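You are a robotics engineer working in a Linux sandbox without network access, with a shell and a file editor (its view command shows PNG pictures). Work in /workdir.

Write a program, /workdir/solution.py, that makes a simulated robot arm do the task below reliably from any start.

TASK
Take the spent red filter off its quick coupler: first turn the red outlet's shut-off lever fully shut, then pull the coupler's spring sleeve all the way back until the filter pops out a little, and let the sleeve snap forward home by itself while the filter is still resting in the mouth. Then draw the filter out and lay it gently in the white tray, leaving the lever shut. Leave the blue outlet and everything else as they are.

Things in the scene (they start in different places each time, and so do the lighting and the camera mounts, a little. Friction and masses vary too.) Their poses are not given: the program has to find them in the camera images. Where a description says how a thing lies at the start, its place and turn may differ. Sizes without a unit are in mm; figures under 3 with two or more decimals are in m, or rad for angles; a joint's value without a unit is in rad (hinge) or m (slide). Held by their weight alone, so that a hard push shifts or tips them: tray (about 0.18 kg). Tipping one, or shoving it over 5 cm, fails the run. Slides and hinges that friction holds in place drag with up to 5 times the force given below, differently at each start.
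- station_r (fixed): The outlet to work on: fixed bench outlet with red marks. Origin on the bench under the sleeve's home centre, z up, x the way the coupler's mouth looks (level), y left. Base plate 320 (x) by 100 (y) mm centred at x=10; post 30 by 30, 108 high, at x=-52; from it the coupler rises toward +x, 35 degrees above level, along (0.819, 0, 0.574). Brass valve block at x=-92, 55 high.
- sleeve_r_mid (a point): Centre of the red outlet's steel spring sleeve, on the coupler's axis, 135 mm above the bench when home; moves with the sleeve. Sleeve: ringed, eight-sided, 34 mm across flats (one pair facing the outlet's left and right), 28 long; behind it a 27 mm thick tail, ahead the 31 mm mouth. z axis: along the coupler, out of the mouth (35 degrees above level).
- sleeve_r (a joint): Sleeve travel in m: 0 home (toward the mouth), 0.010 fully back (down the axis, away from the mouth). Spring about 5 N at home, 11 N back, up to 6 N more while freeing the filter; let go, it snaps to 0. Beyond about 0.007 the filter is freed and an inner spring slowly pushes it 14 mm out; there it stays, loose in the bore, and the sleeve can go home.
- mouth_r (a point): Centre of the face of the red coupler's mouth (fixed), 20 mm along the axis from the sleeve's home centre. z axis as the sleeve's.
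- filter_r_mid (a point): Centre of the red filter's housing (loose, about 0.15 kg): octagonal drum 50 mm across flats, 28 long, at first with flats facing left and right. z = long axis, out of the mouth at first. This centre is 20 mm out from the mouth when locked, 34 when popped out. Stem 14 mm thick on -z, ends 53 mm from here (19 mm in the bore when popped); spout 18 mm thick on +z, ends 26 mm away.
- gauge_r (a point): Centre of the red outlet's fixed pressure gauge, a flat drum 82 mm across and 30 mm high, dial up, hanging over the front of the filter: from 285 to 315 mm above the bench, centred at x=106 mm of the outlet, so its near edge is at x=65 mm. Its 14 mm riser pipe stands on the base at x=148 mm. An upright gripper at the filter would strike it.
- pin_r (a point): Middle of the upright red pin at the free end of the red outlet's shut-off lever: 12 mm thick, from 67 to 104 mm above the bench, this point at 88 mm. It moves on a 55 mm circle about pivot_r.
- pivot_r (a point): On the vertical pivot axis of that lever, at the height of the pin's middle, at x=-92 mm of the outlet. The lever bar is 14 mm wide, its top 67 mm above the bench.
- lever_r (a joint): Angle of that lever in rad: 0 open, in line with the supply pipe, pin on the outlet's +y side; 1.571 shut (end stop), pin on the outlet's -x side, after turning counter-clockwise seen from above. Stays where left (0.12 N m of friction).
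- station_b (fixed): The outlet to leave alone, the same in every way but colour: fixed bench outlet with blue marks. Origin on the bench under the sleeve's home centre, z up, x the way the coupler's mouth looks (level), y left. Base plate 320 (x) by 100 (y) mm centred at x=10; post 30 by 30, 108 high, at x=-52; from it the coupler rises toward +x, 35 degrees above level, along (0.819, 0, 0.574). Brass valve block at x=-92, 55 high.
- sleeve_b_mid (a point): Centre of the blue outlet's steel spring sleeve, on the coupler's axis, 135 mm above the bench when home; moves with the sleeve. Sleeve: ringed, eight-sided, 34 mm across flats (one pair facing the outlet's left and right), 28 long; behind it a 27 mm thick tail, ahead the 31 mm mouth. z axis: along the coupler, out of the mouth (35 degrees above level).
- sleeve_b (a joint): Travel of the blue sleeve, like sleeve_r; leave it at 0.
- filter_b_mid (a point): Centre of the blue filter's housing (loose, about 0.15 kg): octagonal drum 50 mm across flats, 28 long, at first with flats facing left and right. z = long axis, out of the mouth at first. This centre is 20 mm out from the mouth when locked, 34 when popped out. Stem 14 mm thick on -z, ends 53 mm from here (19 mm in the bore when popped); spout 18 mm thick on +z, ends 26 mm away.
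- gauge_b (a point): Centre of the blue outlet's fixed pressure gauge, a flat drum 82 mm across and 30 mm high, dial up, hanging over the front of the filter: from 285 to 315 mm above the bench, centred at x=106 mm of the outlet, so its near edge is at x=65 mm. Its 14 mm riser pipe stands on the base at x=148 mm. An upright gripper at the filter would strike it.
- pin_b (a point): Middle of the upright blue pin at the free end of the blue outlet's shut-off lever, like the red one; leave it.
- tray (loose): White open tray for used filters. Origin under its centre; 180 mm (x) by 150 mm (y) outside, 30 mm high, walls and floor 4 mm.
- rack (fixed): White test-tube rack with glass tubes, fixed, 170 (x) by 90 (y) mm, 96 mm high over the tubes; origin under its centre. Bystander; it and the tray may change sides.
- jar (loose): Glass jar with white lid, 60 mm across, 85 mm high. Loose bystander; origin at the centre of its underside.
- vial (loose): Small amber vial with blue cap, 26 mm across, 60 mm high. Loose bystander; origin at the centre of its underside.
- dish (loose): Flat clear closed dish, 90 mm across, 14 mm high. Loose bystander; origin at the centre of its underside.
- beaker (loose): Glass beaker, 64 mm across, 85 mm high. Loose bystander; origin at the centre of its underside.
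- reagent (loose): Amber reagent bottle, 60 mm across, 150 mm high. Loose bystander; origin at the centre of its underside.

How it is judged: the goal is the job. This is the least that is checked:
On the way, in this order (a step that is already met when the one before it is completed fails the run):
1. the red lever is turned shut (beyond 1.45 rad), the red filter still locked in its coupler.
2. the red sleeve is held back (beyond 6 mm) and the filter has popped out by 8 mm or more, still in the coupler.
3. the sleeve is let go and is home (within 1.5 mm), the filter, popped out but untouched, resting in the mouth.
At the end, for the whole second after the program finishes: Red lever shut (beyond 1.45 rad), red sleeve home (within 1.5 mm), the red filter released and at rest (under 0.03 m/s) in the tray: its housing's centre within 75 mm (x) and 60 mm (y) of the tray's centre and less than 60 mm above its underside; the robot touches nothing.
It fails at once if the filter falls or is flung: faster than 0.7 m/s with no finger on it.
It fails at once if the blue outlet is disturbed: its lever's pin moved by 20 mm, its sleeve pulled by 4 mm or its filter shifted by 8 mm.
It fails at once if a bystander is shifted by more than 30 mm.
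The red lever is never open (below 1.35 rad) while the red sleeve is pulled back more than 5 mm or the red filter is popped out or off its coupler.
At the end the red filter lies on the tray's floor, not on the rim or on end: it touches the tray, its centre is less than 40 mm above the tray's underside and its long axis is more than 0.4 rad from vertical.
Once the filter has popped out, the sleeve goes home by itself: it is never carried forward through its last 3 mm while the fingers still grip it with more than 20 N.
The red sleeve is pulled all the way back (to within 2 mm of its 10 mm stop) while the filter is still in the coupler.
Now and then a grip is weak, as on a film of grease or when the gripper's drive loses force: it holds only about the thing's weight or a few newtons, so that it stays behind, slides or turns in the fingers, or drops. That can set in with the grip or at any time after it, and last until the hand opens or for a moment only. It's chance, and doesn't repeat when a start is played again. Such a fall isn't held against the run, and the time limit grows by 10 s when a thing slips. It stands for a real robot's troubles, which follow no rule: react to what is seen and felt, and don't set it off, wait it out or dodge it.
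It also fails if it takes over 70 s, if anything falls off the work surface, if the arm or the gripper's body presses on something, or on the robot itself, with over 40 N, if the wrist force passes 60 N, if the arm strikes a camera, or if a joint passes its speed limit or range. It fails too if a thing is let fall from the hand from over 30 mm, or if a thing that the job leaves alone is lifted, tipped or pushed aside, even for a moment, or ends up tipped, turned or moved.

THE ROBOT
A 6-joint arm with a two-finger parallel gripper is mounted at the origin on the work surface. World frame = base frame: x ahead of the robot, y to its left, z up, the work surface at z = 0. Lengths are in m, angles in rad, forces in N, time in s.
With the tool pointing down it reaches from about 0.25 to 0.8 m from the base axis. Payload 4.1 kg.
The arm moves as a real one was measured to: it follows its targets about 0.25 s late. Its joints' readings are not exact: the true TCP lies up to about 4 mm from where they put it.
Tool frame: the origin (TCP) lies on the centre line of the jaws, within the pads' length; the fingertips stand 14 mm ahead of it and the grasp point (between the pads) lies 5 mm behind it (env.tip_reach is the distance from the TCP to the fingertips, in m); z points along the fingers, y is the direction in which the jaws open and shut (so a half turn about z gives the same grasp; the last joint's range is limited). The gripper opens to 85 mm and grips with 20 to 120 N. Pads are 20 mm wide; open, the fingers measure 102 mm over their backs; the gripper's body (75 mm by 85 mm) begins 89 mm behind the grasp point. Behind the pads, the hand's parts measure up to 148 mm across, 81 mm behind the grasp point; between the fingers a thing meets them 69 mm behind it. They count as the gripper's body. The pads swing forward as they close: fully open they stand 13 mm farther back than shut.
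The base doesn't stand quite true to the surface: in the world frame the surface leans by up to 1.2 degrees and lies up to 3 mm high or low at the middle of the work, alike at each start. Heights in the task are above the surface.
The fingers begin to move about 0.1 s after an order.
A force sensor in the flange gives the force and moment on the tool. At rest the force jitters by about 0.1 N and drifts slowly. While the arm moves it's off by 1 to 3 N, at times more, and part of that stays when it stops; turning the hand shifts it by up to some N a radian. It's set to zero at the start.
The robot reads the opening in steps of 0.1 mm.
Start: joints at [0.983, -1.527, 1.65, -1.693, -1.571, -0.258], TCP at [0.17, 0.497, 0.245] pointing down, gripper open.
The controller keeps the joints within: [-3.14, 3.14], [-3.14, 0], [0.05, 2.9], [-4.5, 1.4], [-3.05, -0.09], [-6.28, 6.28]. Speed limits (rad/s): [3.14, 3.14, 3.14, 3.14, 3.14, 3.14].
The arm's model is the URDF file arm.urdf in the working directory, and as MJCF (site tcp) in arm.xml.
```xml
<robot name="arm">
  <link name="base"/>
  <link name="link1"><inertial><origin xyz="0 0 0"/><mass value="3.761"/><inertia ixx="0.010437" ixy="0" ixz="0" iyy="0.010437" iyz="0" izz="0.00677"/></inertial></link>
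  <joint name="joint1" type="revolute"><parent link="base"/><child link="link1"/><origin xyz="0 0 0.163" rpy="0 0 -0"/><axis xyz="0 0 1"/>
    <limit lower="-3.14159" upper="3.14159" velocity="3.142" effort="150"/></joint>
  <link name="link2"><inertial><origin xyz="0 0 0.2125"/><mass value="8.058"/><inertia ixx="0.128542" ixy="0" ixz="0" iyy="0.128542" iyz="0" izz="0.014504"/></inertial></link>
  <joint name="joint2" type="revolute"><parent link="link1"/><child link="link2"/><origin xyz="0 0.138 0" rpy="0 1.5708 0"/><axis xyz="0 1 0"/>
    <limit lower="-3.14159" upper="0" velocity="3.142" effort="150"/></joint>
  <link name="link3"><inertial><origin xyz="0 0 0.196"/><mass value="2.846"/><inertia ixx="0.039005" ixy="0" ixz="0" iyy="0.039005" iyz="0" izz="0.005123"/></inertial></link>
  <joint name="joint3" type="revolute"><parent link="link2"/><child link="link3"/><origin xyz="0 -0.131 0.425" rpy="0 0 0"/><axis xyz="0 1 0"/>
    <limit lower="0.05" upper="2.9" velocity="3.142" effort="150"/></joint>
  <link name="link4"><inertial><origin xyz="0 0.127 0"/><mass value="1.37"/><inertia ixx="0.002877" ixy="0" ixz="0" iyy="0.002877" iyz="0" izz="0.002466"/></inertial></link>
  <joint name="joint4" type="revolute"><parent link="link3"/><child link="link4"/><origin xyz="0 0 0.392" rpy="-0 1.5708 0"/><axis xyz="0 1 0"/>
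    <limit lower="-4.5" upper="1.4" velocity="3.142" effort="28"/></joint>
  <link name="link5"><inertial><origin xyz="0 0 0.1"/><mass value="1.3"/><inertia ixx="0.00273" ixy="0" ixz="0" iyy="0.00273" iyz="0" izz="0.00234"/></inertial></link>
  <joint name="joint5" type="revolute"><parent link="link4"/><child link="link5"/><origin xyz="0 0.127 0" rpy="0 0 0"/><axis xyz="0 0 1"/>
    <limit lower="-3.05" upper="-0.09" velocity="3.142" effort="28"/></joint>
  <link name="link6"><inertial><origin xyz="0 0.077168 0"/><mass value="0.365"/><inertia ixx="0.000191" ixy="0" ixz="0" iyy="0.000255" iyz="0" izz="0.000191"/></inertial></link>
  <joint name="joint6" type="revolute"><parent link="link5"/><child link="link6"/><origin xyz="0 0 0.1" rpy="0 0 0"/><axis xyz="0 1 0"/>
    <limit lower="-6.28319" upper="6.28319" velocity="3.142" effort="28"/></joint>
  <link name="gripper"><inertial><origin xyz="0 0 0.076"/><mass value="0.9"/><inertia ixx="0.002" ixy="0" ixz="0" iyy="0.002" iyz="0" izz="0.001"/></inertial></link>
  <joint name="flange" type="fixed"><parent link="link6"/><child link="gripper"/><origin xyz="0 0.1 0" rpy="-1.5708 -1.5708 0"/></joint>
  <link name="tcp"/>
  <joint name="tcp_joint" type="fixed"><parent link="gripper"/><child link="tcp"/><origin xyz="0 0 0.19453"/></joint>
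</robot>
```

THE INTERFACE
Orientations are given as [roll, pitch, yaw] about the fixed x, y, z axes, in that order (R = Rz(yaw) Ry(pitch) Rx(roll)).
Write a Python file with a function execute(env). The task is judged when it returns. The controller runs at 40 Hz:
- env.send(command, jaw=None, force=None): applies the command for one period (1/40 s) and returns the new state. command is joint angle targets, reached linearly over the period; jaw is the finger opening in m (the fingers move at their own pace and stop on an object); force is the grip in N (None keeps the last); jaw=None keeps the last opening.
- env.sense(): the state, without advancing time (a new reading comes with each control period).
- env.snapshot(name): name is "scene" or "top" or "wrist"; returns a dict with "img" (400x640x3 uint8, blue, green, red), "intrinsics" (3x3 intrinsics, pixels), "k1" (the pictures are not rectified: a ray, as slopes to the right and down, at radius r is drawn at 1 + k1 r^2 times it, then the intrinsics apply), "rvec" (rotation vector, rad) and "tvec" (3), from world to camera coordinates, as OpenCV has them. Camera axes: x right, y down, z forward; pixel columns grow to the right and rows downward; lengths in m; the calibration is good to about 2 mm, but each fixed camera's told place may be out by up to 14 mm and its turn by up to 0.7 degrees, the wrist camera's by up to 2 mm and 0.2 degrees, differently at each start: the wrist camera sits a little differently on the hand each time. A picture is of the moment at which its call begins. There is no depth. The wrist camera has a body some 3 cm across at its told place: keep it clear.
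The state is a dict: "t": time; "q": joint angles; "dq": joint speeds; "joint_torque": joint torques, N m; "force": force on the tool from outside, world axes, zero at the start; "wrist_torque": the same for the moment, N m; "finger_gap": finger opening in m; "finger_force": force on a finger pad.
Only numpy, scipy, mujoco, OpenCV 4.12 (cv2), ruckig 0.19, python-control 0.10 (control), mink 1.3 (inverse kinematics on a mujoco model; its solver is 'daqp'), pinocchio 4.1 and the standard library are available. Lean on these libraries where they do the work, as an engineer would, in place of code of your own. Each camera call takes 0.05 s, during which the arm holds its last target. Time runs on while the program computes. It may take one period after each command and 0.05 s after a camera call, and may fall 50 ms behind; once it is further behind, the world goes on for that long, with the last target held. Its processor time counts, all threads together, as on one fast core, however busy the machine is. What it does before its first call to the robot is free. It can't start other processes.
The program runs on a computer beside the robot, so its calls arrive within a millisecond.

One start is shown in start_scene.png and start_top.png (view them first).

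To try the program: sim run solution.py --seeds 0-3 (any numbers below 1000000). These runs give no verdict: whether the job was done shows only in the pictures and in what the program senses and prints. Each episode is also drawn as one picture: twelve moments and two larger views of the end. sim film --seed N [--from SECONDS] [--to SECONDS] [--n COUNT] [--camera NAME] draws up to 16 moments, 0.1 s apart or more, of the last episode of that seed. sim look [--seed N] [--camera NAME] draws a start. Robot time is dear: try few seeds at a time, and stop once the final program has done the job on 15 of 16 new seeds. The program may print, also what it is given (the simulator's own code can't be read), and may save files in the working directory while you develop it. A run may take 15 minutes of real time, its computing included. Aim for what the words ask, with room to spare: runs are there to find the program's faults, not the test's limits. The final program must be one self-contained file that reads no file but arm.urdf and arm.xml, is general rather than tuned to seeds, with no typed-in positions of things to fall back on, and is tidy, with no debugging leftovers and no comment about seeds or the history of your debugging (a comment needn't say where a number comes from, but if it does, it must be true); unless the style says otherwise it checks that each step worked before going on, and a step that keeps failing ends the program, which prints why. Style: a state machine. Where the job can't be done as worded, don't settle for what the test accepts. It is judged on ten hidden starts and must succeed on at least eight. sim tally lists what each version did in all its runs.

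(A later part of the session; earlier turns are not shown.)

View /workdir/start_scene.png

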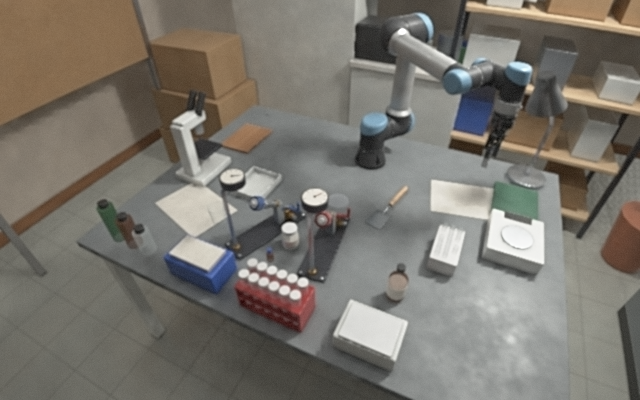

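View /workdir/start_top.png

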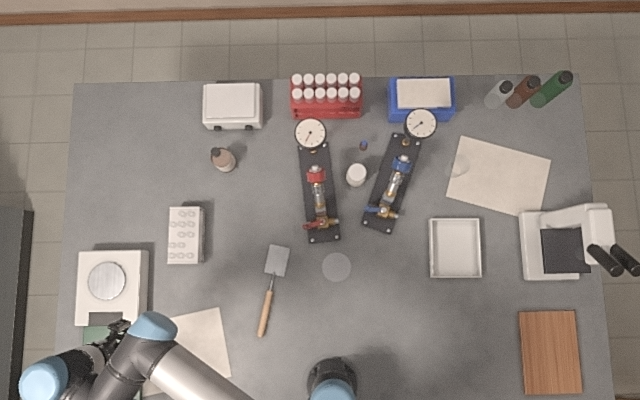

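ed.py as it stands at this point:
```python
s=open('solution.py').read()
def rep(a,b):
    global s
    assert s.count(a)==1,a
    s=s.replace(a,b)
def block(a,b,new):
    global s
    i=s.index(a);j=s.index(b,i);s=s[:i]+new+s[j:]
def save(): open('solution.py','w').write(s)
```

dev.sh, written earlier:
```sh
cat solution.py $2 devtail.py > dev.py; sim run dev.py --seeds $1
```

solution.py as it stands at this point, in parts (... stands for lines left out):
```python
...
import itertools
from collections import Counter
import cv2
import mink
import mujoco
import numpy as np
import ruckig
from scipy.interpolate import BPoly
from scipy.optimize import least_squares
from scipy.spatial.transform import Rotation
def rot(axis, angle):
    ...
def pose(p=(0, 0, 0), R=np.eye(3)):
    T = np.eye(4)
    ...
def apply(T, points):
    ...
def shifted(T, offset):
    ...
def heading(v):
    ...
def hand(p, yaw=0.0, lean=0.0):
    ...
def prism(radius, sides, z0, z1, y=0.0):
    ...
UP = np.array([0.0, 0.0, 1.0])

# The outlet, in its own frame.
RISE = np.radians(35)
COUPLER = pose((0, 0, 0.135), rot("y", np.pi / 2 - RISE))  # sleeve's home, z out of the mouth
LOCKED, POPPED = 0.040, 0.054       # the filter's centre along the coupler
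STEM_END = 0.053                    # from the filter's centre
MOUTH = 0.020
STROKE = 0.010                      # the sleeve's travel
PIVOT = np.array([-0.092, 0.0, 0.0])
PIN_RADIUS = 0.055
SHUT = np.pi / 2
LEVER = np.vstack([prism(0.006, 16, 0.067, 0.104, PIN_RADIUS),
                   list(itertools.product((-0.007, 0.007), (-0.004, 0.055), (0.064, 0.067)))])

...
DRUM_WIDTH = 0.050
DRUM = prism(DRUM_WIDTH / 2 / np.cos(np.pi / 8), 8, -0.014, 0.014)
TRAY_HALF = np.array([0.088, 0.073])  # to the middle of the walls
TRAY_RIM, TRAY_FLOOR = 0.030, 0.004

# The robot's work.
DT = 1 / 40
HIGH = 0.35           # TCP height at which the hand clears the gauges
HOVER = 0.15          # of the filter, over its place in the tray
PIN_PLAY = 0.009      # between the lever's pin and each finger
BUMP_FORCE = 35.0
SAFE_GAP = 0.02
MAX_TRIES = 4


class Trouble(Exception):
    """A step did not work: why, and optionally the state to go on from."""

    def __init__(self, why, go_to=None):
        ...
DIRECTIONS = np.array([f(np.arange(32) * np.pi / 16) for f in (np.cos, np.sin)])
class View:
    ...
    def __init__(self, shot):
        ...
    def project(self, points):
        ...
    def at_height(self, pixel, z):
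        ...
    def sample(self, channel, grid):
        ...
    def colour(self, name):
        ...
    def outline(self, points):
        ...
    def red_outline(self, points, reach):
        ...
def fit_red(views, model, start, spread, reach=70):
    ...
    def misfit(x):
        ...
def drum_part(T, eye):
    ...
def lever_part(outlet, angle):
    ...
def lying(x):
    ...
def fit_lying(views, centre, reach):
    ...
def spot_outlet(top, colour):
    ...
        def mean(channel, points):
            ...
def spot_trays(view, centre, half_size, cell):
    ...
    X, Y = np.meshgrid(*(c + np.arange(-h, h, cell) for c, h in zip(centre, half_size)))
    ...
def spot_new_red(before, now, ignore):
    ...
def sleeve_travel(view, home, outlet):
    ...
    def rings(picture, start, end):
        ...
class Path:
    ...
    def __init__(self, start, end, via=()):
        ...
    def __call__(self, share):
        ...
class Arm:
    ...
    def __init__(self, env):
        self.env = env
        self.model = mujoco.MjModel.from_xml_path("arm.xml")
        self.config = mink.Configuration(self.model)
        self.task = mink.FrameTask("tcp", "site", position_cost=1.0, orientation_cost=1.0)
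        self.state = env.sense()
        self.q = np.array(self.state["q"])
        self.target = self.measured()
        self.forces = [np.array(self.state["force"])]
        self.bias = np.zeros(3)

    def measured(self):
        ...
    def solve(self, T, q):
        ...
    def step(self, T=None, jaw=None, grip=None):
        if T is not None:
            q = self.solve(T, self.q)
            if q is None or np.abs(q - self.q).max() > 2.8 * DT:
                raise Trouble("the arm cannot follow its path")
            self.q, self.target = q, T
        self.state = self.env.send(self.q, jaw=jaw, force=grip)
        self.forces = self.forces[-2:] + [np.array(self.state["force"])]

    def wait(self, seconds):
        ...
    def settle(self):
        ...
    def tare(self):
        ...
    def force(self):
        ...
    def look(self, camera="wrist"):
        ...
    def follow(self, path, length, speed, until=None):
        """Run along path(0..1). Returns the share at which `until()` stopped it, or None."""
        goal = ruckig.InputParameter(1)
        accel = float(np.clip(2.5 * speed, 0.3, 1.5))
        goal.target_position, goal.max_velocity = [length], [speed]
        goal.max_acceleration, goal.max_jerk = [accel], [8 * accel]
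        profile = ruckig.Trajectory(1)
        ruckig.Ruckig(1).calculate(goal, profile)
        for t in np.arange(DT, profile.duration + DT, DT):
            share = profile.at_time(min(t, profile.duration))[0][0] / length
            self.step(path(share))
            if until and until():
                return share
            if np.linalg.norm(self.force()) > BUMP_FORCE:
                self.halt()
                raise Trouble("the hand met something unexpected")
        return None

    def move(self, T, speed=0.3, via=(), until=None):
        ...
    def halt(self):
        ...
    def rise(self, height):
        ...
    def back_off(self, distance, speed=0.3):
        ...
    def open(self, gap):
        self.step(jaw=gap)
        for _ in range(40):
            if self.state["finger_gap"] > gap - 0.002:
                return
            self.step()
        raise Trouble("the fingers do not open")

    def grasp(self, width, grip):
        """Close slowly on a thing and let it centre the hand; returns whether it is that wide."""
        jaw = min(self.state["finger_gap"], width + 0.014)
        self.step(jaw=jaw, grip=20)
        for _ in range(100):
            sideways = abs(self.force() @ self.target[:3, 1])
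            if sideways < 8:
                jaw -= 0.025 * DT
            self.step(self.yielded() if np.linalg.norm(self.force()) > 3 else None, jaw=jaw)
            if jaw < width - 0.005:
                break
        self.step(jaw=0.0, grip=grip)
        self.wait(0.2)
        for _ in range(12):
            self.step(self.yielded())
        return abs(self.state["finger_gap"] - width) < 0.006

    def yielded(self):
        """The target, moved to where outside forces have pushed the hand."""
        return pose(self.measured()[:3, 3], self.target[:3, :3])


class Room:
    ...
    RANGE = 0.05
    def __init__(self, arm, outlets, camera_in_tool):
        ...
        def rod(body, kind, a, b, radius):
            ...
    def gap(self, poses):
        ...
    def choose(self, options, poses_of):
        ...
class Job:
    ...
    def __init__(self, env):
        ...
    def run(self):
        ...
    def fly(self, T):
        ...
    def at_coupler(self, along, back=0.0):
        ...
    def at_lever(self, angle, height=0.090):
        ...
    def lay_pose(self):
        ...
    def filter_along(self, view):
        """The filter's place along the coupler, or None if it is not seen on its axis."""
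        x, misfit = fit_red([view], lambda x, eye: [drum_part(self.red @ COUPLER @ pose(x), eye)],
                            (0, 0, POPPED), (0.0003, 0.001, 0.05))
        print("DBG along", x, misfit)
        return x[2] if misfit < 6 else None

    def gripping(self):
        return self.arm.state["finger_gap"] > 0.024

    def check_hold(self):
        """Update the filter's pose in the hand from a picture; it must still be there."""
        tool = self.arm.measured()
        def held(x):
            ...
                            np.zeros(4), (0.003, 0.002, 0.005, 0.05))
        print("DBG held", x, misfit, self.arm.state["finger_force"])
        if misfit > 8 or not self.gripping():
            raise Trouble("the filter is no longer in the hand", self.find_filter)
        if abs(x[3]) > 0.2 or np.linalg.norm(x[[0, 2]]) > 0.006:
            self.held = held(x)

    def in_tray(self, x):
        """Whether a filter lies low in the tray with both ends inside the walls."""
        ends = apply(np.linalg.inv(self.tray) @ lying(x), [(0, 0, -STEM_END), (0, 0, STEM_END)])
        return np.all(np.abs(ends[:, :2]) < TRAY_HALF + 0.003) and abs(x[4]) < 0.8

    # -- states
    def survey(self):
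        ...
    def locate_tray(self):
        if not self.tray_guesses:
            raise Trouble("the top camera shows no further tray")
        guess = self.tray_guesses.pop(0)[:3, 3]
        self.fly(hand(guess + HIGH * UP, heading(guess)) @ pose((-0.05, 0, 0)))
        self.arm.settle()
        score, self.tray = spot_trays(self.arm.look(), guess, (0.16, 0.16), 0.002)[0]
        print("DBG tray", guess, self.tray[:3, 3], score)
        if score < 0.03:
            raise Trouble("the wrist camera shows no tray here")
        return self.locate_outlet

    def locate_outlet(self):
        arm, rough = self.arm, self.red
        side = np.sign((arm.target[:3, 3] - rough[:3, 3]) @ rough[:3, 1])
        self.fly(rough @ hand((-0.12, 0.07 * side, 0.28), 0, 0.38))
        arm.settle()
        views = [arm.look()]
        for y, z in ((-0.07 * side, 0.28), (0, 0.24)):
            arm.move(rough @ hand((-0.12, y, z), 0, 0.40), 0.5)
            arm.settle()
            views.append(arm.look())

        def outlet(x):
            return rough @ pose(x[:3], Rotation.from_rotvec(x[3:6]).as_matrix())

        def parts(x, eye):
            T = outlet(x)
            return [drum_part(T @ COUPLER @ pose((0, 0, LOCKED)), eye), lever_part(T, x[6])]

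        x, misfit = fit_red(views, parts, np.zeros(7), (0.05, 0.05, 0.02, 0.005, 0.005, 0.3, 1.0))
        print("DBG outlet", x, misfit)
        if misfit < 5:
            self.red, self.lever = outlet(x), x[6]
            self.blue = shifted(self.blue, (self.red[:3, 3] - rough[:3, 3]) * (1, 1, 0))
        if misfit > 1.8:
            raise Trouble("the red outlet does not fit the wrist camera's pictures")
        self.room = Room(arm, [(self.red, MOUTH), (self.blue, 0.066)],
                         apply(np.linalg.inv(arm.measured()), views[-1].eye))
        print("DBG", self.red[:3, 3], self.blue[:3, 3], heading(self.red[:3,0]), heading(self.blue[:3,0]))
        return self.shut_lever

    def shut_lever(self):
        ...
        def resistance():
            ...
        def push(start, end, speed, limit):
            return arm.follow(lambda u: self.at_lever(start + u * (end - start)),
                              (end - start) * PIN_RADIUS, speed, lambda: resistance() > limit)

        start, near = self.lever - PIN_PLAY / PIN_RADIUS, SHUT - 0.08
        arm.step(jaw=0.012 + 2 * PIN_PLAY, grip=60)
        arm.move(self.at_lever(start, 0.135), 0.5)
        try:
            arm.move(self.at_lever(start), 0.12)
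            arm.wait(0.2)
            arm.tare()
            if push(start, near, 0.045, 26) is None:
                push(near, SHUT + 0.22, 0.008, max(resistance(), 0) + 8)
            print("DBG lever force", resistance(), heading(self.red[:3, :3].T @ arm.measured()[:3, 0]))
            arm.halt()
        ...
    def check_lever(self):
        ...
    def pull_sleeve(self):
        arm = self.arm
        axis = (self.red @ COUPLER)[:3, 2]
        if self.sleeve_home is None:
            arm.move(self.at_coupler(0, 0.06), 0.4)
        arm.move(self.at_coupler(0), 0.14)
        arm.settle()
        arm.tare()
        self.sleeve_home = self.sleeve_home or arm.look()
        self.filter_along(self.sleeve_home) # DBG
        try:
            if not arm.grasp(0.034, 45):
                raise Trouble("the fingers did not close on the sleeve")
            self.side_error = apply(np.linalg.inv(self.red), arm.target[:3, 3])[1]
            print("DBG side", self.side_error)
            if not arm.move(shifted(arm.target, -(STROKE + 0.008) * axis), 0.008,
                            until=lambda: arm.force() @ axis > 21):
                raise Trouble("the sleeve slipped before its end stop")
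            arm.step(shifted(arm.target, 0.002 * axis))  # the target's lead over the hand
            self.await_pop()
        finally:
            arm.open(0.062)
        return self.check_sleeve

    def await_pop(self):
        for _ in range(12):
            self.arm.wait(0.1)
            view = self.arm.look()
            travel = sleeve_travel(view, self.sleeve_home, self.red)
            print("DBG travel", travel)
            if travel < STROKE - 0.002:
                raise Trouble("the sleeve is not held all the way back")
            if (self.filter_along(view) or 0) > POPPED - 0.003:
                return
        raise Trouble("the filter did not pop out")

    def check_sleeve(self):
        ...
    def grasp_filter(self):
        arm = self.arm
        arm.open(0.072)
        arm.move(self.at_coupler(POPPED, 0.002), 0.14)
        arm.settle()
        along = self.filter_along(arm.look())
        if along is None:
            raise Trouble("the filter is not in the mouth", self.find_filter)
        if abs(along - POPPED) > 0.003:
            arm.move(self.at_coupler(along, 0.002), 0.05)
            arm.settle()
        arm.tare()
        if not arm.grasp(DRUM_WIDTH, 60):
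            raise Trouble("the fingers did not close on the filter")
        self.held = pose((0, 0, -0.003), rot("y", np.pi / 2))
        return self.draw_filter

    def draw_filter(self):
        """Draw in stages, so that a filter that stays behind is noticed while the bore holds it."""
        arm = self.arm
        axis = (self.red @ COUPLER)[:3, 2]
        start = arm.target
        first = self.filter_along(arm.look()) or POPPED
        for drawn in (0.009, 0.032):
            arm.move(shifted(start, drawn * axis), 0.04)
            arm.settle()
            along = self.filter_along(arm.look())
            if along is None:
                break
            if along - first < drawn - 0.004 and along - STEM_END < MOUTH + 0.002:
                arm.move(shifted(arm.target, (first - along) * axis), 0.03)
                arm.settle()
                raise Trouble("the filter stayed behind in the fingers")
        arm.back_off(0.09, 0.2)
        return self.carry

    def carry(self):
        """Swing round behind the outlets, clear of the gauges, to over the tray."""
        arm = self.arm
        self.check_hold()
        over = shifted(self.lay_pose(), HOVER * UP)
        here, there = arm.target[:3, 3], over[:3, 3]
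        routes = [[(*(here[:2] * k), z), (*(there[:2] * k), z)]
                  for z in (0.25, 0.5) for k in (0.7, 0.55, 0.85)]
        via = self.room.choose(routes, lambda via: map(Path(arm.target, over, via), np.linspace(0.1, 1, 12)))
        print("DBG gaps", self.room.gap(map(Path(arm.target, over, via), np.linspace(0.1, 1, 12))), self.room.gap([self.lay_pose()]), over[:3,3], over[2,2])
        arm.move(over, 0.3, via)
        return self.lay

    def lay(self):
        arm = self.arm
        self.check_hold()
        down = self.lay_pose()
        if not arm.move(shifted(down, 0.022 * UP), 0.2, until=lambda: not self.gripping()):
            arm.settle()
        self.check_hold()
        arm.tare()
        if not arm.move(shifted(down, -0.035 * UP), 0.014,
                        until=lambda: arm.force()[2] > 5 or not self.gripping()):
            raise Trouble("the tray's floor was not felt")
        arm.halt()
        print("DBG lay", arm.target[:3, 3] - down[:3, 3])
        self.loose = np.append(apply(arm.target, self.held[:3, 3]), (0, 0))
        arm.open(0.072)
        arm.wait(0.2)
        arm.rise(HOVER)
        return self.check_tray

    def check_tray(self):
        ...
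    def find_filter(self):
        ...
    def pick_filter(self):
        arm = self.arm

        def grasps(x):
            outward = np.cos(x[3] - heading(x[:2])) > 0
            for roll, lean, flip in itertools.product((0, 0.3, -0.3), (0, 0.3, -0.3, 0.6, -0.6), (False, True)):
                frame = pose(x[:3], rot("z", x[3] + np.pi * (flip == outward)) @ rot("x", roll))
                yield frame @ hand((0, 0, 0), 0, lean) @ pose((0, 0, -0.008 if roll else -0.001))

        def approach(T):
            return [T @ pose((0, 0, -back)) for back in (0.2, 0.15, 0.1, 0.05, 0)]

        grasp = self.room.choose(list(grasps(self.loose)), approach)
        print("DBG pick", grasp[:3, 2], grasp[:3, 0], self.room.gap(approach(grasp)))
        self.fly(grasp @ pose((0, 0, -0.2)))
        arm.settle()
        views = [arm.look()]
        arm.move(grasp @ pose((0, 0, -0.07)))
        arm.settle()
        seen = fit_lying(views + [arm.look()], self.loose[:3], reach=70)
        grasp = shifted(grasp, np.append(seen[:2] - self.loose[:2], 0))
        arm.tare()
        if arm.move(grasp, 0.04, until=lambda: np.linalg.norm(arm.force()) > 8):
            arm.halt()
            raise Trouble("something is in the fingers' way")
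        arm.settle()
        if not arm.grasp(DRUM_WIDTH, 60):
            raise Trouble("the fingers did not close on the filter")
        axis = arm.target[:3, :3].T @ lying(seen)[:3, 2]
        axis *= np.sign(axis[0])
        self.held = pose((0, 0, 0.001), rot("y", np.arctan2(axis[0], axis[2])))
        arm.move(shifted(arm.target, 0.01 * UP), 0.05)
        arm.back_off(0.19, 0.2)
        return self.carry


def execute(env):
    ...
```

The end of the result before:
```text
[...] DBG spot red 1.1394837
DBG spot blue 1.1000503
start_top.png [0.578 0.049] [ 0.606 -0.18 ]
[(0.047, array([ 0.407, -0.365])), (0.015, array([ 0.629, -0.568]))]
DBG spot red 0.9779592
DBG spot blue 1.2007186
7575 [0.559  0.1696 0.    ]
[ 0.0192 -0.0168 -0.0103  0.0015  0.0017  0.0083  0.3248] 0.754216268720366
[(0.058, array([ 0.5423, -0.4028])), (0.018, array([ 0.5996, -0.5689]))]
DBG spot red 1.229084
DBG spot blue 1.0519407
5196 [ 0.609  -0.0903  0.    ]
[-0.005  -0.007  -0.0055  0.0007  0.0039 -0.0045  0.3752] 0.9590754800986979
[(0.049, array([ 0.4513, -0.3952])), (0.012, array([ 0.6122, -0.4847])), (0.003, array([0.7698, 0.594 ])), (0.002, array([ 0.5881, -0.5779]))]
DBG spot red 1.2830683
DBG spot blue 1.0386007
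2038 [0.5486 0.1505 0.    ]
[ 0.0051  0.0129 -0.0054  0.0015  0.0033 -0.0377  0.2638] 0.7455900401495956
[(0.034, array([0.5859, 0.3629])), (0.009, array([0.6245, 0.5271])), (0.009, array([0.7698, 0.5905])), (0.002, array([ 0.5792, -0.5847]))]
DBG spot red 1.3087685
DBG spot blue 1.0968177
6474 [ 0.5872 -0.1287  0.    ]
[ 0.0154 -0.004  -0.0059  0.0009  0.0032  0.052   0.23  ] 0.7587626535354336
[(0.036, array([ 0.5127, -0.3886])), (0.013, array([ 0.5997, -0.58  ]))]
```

```bash
cd /workdir; python3 - <<'E'
from ed import *
rep("score < 0.03:","score < 0.025:")
rep("0.28), 0, 0.38))","0.28), 0, 0.30))")
rep("for y, z in ((-0.07 * side, 0.28), (0, 0.24)):","for y, z, lean in ((-0.07 * side, 0.28, 0.30), (0, 0.24, 0.38)):")
rep("(-0.12, y, z), 0, 0.40)","(-0.12, y, z), 0, lean)")
rep("MAX_TRIES = 4","MAX_TRIES = 6")
rep("MOUTH = 0.020\n","IN_BORE = 0.019                     # of the stem, once the filter has popped\n")
rep("(self.red, MOUTH)","(self.red, 0.02)")
rep("        self.bias = np.zeros(3)\n","        self.bias = np.zeros(3)\n        self.grip = 20\n")
rep("        self.state = self.env.send(","        self.grip = grip or self.grip\n        self.state = self.env.send(")
block("    def grasp(self","    def yielded",'''    def creep(self, direction, distance, speed, until):
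        """Go slowly along a direction, giving way across it; returns True if `until()` stopped it."""
        for _ in range(round(distance / speed / DT)):
            across = self.force() - direction * (self.force() @ direction)
            self.step(shifted(self.target, (speed * direction + GIVE * across) * DT))
            if until():
                return True
            self.guard()
        return False

    def firm(self):
        return self.state["finger_force"] > 0.5 * self.grip

    def grasp(self, width, grip):
        """Take hold of a thing of this width, opening and closing again if the grip is weak."""
        for _ in range(3):
            self.close_softly(width)
            self.step(jaw=0.0, grip=grip)
            self.wait(0.2)
            for _ in range(12):
                self.step(self.yielded())
            if abs(self.state["finger_gap"] - width) > 0.006:
                raise Trouble("the fingers closed on the wrong width")
            if self.firm():
                return
            print("         the grip is weak: gripping again")
            self.open(width + 0.012)
        raise Trouble("the grip stays weak")

    def close_softly(self, width):
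        """Close slowly, letting the thing push the hand until it is centred."""
        jaw = min(self.state["finger_gap"], width + 0.014)
        self.step(jaw=jaw, grip=20)
        for _ in range(100):
            if abs(self.force() @ self.target[:3, 1]) < 8:
                jaw -= 0.025 * DT
            self.step(self.yielded() if np.linalg.norm(self.force()) > 3 else None, jaw=jaw)
            if jaw < width - 0.005:
                break

''')
rep('''            if np.linalg.norm(self.force()) > BUMP_FORCE:
                self.halt()
                raise Trouble("the hand met something unexpected")
        return None
''','''            self.guard()
        return None

    def guard(self):
        if np.linalg.norm(self.force()) > BUMP_FORCE:
            self.halt()
            raise Trouble("the hand met something unexpected")
''')
rep("SAFE_GAP =","GIVE = 5e-5           # m/s per N, across a slow move\nSAFE_GAP =")
block("            if not arm.grasp(0.034","            self.await_pop",'''            arm.grasp(0.034, 45)
            self.side_error = apply(np.linalg.inv(self.red), arm.target[:3, 3])[1]
            print("DBG side", self.side_error)
            home = arm.measured()[:3, 3]

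            def at_stop():
                return (home - arm.measured()[:3, 3]) @ axis > STROKE - 0.0015 and arm.force() @ axis > 16

            arm.creep(-axis, STROKE, 0.010, lambda: not arm.firm())
            if not arm.creep(-axis, 0.005, 0.004, lambda: at_stop() or not arm.firm()) or not arm.firm():
                raise Trouble("the sleeve slipped before its end stop")
            arm.step(shifted(arm.target, 0.0007 * axis))  # most of the target's lead over the hand
''')
rep("            self.arm.wait(0.1)\n            view","            self.arm.wait(0.05)\n            view")
rep("for _ in range(12):\n            self.arm.wait","for _ in range(20):\n            self.arm.wait")
rep("abs(along - POPPED) > 0.003","abs(along - POPPED) > 0.007")
rep('''        if not arm.grasp(DRUM_WIDTH, 60):
            raise Trouble("the fingers did not close on the filter")
        self.held = pose((0, 0, -0.003)''','''        arm.grasp(DRUM_WIDTH, 60)
        self.held = pose((0, 0, -0.003)''')
rep('''        if not arm.grasp(DRUM_WIDTH, 60):
            raise Trouble("the fingers did not close on the filter")
''','''        arm.grasp(DRUM_WIDTH, 60)
''')
block("        for drawn in","        return self.carry",'''        for drawn in (0.009, IN_BORE + 0.013):
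            arm.move(shifted(start, drawn * axis), 0.04)
            arm.settle()
            along = self.filter_along(arm.look())
            out = drawn if along is None else along - first
            if out < IN_BORE and (out < drawn - 0.004 or not arm.firm()):
                arm.move(shifted(arm.target, -out * axis), 0.03)
                arm.settle()
                raise Trouble("the filter slips in the fingers")
        clear = arm.target
        if arm.move(clear @ pose((0, 0, -0.006)), 0.015, until=lambda: np.linalg.norm(arm.force()) > 12):
            arm.move(shifted(clear, -0.01 * axis), 0.03)
            raise Trouble("the stem is still in the bore")
        arm.back_off(0.085, 0.2)
''')
block("    def gripping","    def in_tray",'''    def lost(self):
        """Whether the fingers have shut on nothing. A grip that has weakened is tightened."""
        if not self.arm.firm() and self.arm.grip < 120:
            self.arm.step(grip=120)
        return self.arm.state["finger_gap"] < 0.008

    def check_hold(self):
        """Update the filter's pose in the hand from a picture; returns whether it is as grasped."""
        tool, view = self.arm.measured(), self.arm.look()

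        def held(x):
            return pose(x[:3]) @ self.held @ pose(R=rot("y", x[3]))

        x, misfit = fit_red([view], lambda x, eye: [drum_part(tool @ held(x), eye)],
                            np.zeros(4), (0.01, 0.002, 0.005, 0.2))
        print("DBG held", x, misfit, self.arm.state["finger_force"])
        if self.lost() or (misfit > 4 and self.arm.state["finger_force"] < 0.2):
            raise Trouble("the filter is no longer in the hand", self.find_filter)
        moved = abs(x[3]) > 0.3 or np.linalg.norm(x[[0, 2]]) > 0.01
        if moved and misfit < 4:
            self.held = held(x)
        return not moved and misfit < 4

''')
block("        self.check_hold()\n        down","        arm.halt()",'''        margin = 0.022 if self.check_hold() else 0.05
        down = self.lay_pose()
        arm.move(shifted(down, margin * UP), 0.2, until=self.lost)
        arm.settle()
        arm.tare()
        felt = not self.lost() and arm.move(shifted(down, -0.035 * UP), 0.014,
                                            until=lambda: arm.force()[2] > 5 or self.lost())
        if self.lost():
            raise Trouble("the filter fell from the hand", self.find_filter)
        if not felt:
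            raise Trouble("the tray's floor was not felt")
''')
rep("        arm.move(over, 0.3, via)\n","        arm.move(over, 0.3, via, until=self.lost)\n")
save()
E
sh dev.sh 5-8
```

```text
seed 5: ran (39.68 s, 0.6 s of it while the program computed)
  peaks (forces smoothed over 0.04 s; joint_speed as a share of its limit): {'wrist_N': 25.4, 'joint_speed': 0.6}
  printed:
      0.0 s  survey
    DBG spot red 1.2785895
    DBG spot blue 1.0004982
      0.0 s  locate_tray
    DBG tray [0.5335 0.3285 0.    ] [0.5319 0.3366 0.    ] 0.06012965366244316
      2.4 s  locate_outlet
    DBG outlet [ 0.0114  0.0034 -0.0088  0.0015  0.0039  0.0025  0.3432] 0.747587421466673
    DBG [ 0.5693 -0.2259 -0.0088] [0.6135 0.1366 0.    ] -0.5559704455344293 0.03490658503988659
      7.4 s  shut_lever
    DBG lever force 16.419895334669075 0.09932441652242259
     14.5 s  check_lever
    DBG lever [ 1.6202 -0.0028  0.0019] 0.9974485038604295
     15.2 s  pull_sleeve
    DBG along [0.0001 0.0003 0.0416] 0.4823775826344031
    DBG side -0.001735803205371339
    DBG travel 0.0102
    DBG along [0.0001 0.0003 0.0578] 1.696657088156462
     21.4 s  check_sleeve
    DBG travel -0.00040000000000000105
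    DBG along [0.0001 0.0003 0.0582] 1.7880966446909408
     23.3 s  grasp_filter
    DBG along [0.0001 0.0005 0.059 ] 0.9896829537342715
     26.0 s  draw_filter
    DBG along [0.0001 0.0003 0.0597] 1.1018860784203726
    DBG along [0.     0.0004 0.0678] 2.0240858129587576
    DBG along [0.     0.0008 0.0914] 1.5438590171759299
     30.0 s  carry
    DBG held [ 0.0013 -0.0021  0.0052 -0.0797] 0.5148841493338938 61.724943966182764
    DBG gaps 0.05 0.05 [0.5319 0.3366 0.176 ] -0.9999999999999999
     32.9 s  lay
    DBG held [ 0.0014 -0.0022  0.0033 -0.0944] 1.3409632471213004 61.723243325177464
    DBG lay [0.0001 0.     0.0049]
     37.6 s  check_tray
    DBG lying [0.5288 0.3383 0.0187 3.0883 0.0431] [np.float64(0.33), np.float64(0.33), np.float64(1.59), np.float64(0.33)]
     38.2 s  Done: the lever is shut and the filter lies in the tray.
    TAG 4378
seed 6: ran (40.84 s, 0.49 s of it while the program computed)
  peaks (forces smoothed over 0.04 s; joint_speed as a share of its limit): {'wrist_N': 26.68, 'joint_speed': 0.66}
  printed:
      0.0 s  survey
    DBG spot red 1.0519431
    DBG spot blue 0.91295385
      0.0 s  locate_tray
    DBG tray [ 0.5349 -0.3318  0.    ] [ 0.5345 -0.3298  0.    ] 0.05687928572297096
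      3.3 s  locate_outlet
    DBG outlet [ 0.0089  0.002  -0.0022  0.0021  0.0009  0.0195  0.1538] 0.7168528386231278
    DBG [ 0.616   0.1033 -0.0022] [ 0.583  -0.1429  0.    ] 0.4035130572351243 0.03490658503988659
      8.1 s  shut_lever
    DBG lever force 23.86054254464977 0.132308164129655
     15.7 s  check_lever
    DBG lever [ 1.626  -0.0018 -0.0001] 1.1844810396675391
     16.3 s  pull_sleeve
    DBG along [ 0.     -0.0008  0.0408] 0.43019777449602875
    DBG side -0.0026936826941273417
    DBG travel 0.0102
    DBG along [ 0.0001 -0.0006  0.0569] 1.5510464680127967
     22.5 s  check_sleeve
    DBG travel -0.00040000000000000105
    DBG along [ 0.0001 -0.0006  0.0572] 1.464561510143099
     24.4 s  grasp_filter
    DBG along [ 0.0001 -0.0008  0.0576] 0.8741514207704485
     27.2 s  draw_filter
    DBG along [ 0.     -0.0004  0.0571] 1.5885731166345818
    DBG along [ 0.     -0.0004  0.0657] 1.5694692129284966
    DBG along [ 0.     -0.0005  0.0886] 1.5023885332786178
     31.1 s  carry
    DBG held [ 0.0013 -0.0019  0.0032 -0.0382] 1.2823473804381957 61.68771359974926
    DBG gaps 0.05 0.05 [ 0.5345 -0.3298  0.176 ] -0.9999999999999999
     33.6 s  lay
    DBG held [-0.0003 -0.0023  0.0046 -0.1138] 1.276429771633363 61.66264923725976
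    DBG lay [ 0.0001 -0.0001 -0.0021]
     38.9 s  check_tray
    DBG lying [ 0.5316 -0.3275  0.0143  0.2151 -0.0789] [np.float64(0.26), np.float64(0.26), np.float64(0.35), np.float64(1.38)]
     39.5 s  Done: the lever is shut and the filter lies in the tray.
    TAG 7395
seed 7: ran (40.17 s, 1.02 s of it while the program computed)
  peaks (forces smoothed over 0.04 s; joint_speed as a share of its limit): {'wrist_N': 26.51, 'joint_speed': 0.63}
  printed:
      0.0 s  survey
    DBG spot red 1.3060433
    DBG spot blue 1.0866225
      0.0 s  locate_tray
    DBG tray [0.5235 0.2535 0.    ] [0.5185 0.2604 0.    ] 0.0735248476266861
      2.9 s  locate_outlet
    DBG outlet [ 0.0008  0.0019 -0.0064  0.0015  0.0044  0.0199  0.234 ] 0.6919819508288337
    DBG [ 0.5687 -0.1782 -0.0064] [0.5597 0.0539 0.    ] -0.3640453023743726 -0.1047197551196598
      7.7 s  shut_lever
    DBG lever force 19.006072375340022 0.14351155019263748
     15.4 s  check_lever
    DBG lever [ 1.6317 -0.0022  0.0021] 1.0638978397130536
     16.0 s  pull_sleeve
    DBG along [ 0.0001 -0.0004  0.0416] 0.7055738541835843
    DBG side -0.003243606412470998
    DBG travel 0.0102
    DBG along [0.0001 0.     0.0577] 1.8894008499934125
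     22.4 s  check_sleeve
    DBG travel -0.00020000000000000052
    DBG along [0.0001 0.0001 0.058 ] 1.8724564877500849
     24.2 s  grasp_filter
    DBG along [ 0.0001 -0.0003  0.06  ] 1.0721296818811703
     27.0 s  draw_filter
    DBG along [ 0.0001 -0.0007  0.0607] 1.6450316469788884
    DBG along [ 0.0001 -0.0009  0.0693] 1.6931310118502687
    DBG along [0.    0.    0.054] inf
     31.0 s  carry
    DBG held [ 0.0046 -0.0024  0.0074  0.1913] 0.9443189117717478 61.74713230604539
    DBG gaps 0.05 0.05 [0.5185 0.2604 0.176 ] -1.0
     33.5 s  lay
    DBG held [ 0.0022 -0.0031  0.0047 -0.0396] 1.3957808546964283 61.71243499789853
    DBG lay [0.0002 0.0001 0.0064]
     38.2 s  check_tray
    DBG lying [0.5159 0.263  0.0209 2.9968 0.0407] [np.float64(0.28), np.float64(0.28), np.float64(1.54), np.float64(0.28)]
     38.8 s  Done: the lever is shut and the filter lies in the tray.
    TAG 2194
seed 8: ran (38.93 s, 0.63 s of it while the program computed)
  peaks (forces smoothed over 0.04 s; joint_speed as a share of its limit): {'wrist_N': 26.68, 'joint_speed': 0.64}
  printed:
      0.0 s  survey
    DBG spot red 1.20874
    DBG spot blue 1.0410936
      0.0 s  locate_tray
    DBG tray [0.3833 0.2782 0.    ] [0.3802 0.2898 0.    ] 0.07289669662714005
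      2.5 s  locate_outlet
    DBG outlet [ 0.0042  0.011  -0.0043  0.0018  0.0024  0.0475  0.1166] 0.8379965756838573
    DBG [ 0.5522  0.1274 -0.0043] [ 0.5989 -0.1692  0.    ] 0.11730051747370876 0.0
      7.0 s  shut_lever
    DBG lever force 11.327069676620166 0.12502639045239825
     14.7 s  check_lever
    DBG lever [ 1.6105 -0.0029 -0.0001] 0.7986667648625857
     15.2 s  pull_sleeve
    DBG along [0.0001 0.0006 0.0412] 0.8016308212650669
    DBG side -0.0018678746417020026
    DBG travel 0.0102
    DBG along [0.0001 0.     0.0579] 1.9871666933212246
     21.5 s  check_sleeve
    DBG travel -0.00040000000000000105
    DBG along [0.0001 0.0002 0.0582] 1.987608390690532
     23.4 s  grasp_filter
    DBG along [0.0001 0.0003 0.0582] 1.0272107056651454
     26.2 s  draw_filter
    DBG along [0.     0.0006 0.0587] 1.8327561062895192
    DBG along [0.     0.0007 0.0675] 1.8634122042666184
    DBG along [0.     0.0007 0.0905] 1.8352356994993229
     30.1 s  carry
    DBG held [ 0.0031 -0.0023  0.0039  0.0101] 0.38359521477495384 61.72596841613995
    DBG gaps 0.05 0.05 [0.3802 0.2898 0.176 ] -1.0
     32.0 s  lay
    DBG held [ 0.0012 -0.0025  0.0059 -0.0164] 0.2755914762541682 61.716045599168865
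    DBG lay [-0.     -0.      0.0037]
     36.9 s  check_tray
    DBG lying [ 0.3755  0.2906  0.0151  0.2633 -0.0868] [np.float64(0.35), np.float64(0.35), np.float64(0.35), np.float64(1.45)]
     37.5 s  Done: the lever is shut and the filter lies in the tray.
    TAG 6956
seed 5 drawn, picture: /workdir/pics/film_13_5.png
seed 6 drawn, picture: /workdir/pics/film_13_6.png
seed 7 drawn, picture: /workdir/pics/film_13_7.png
seed 8 drawn, picture: /workdir/pics/film_13_8.png
4 run
```

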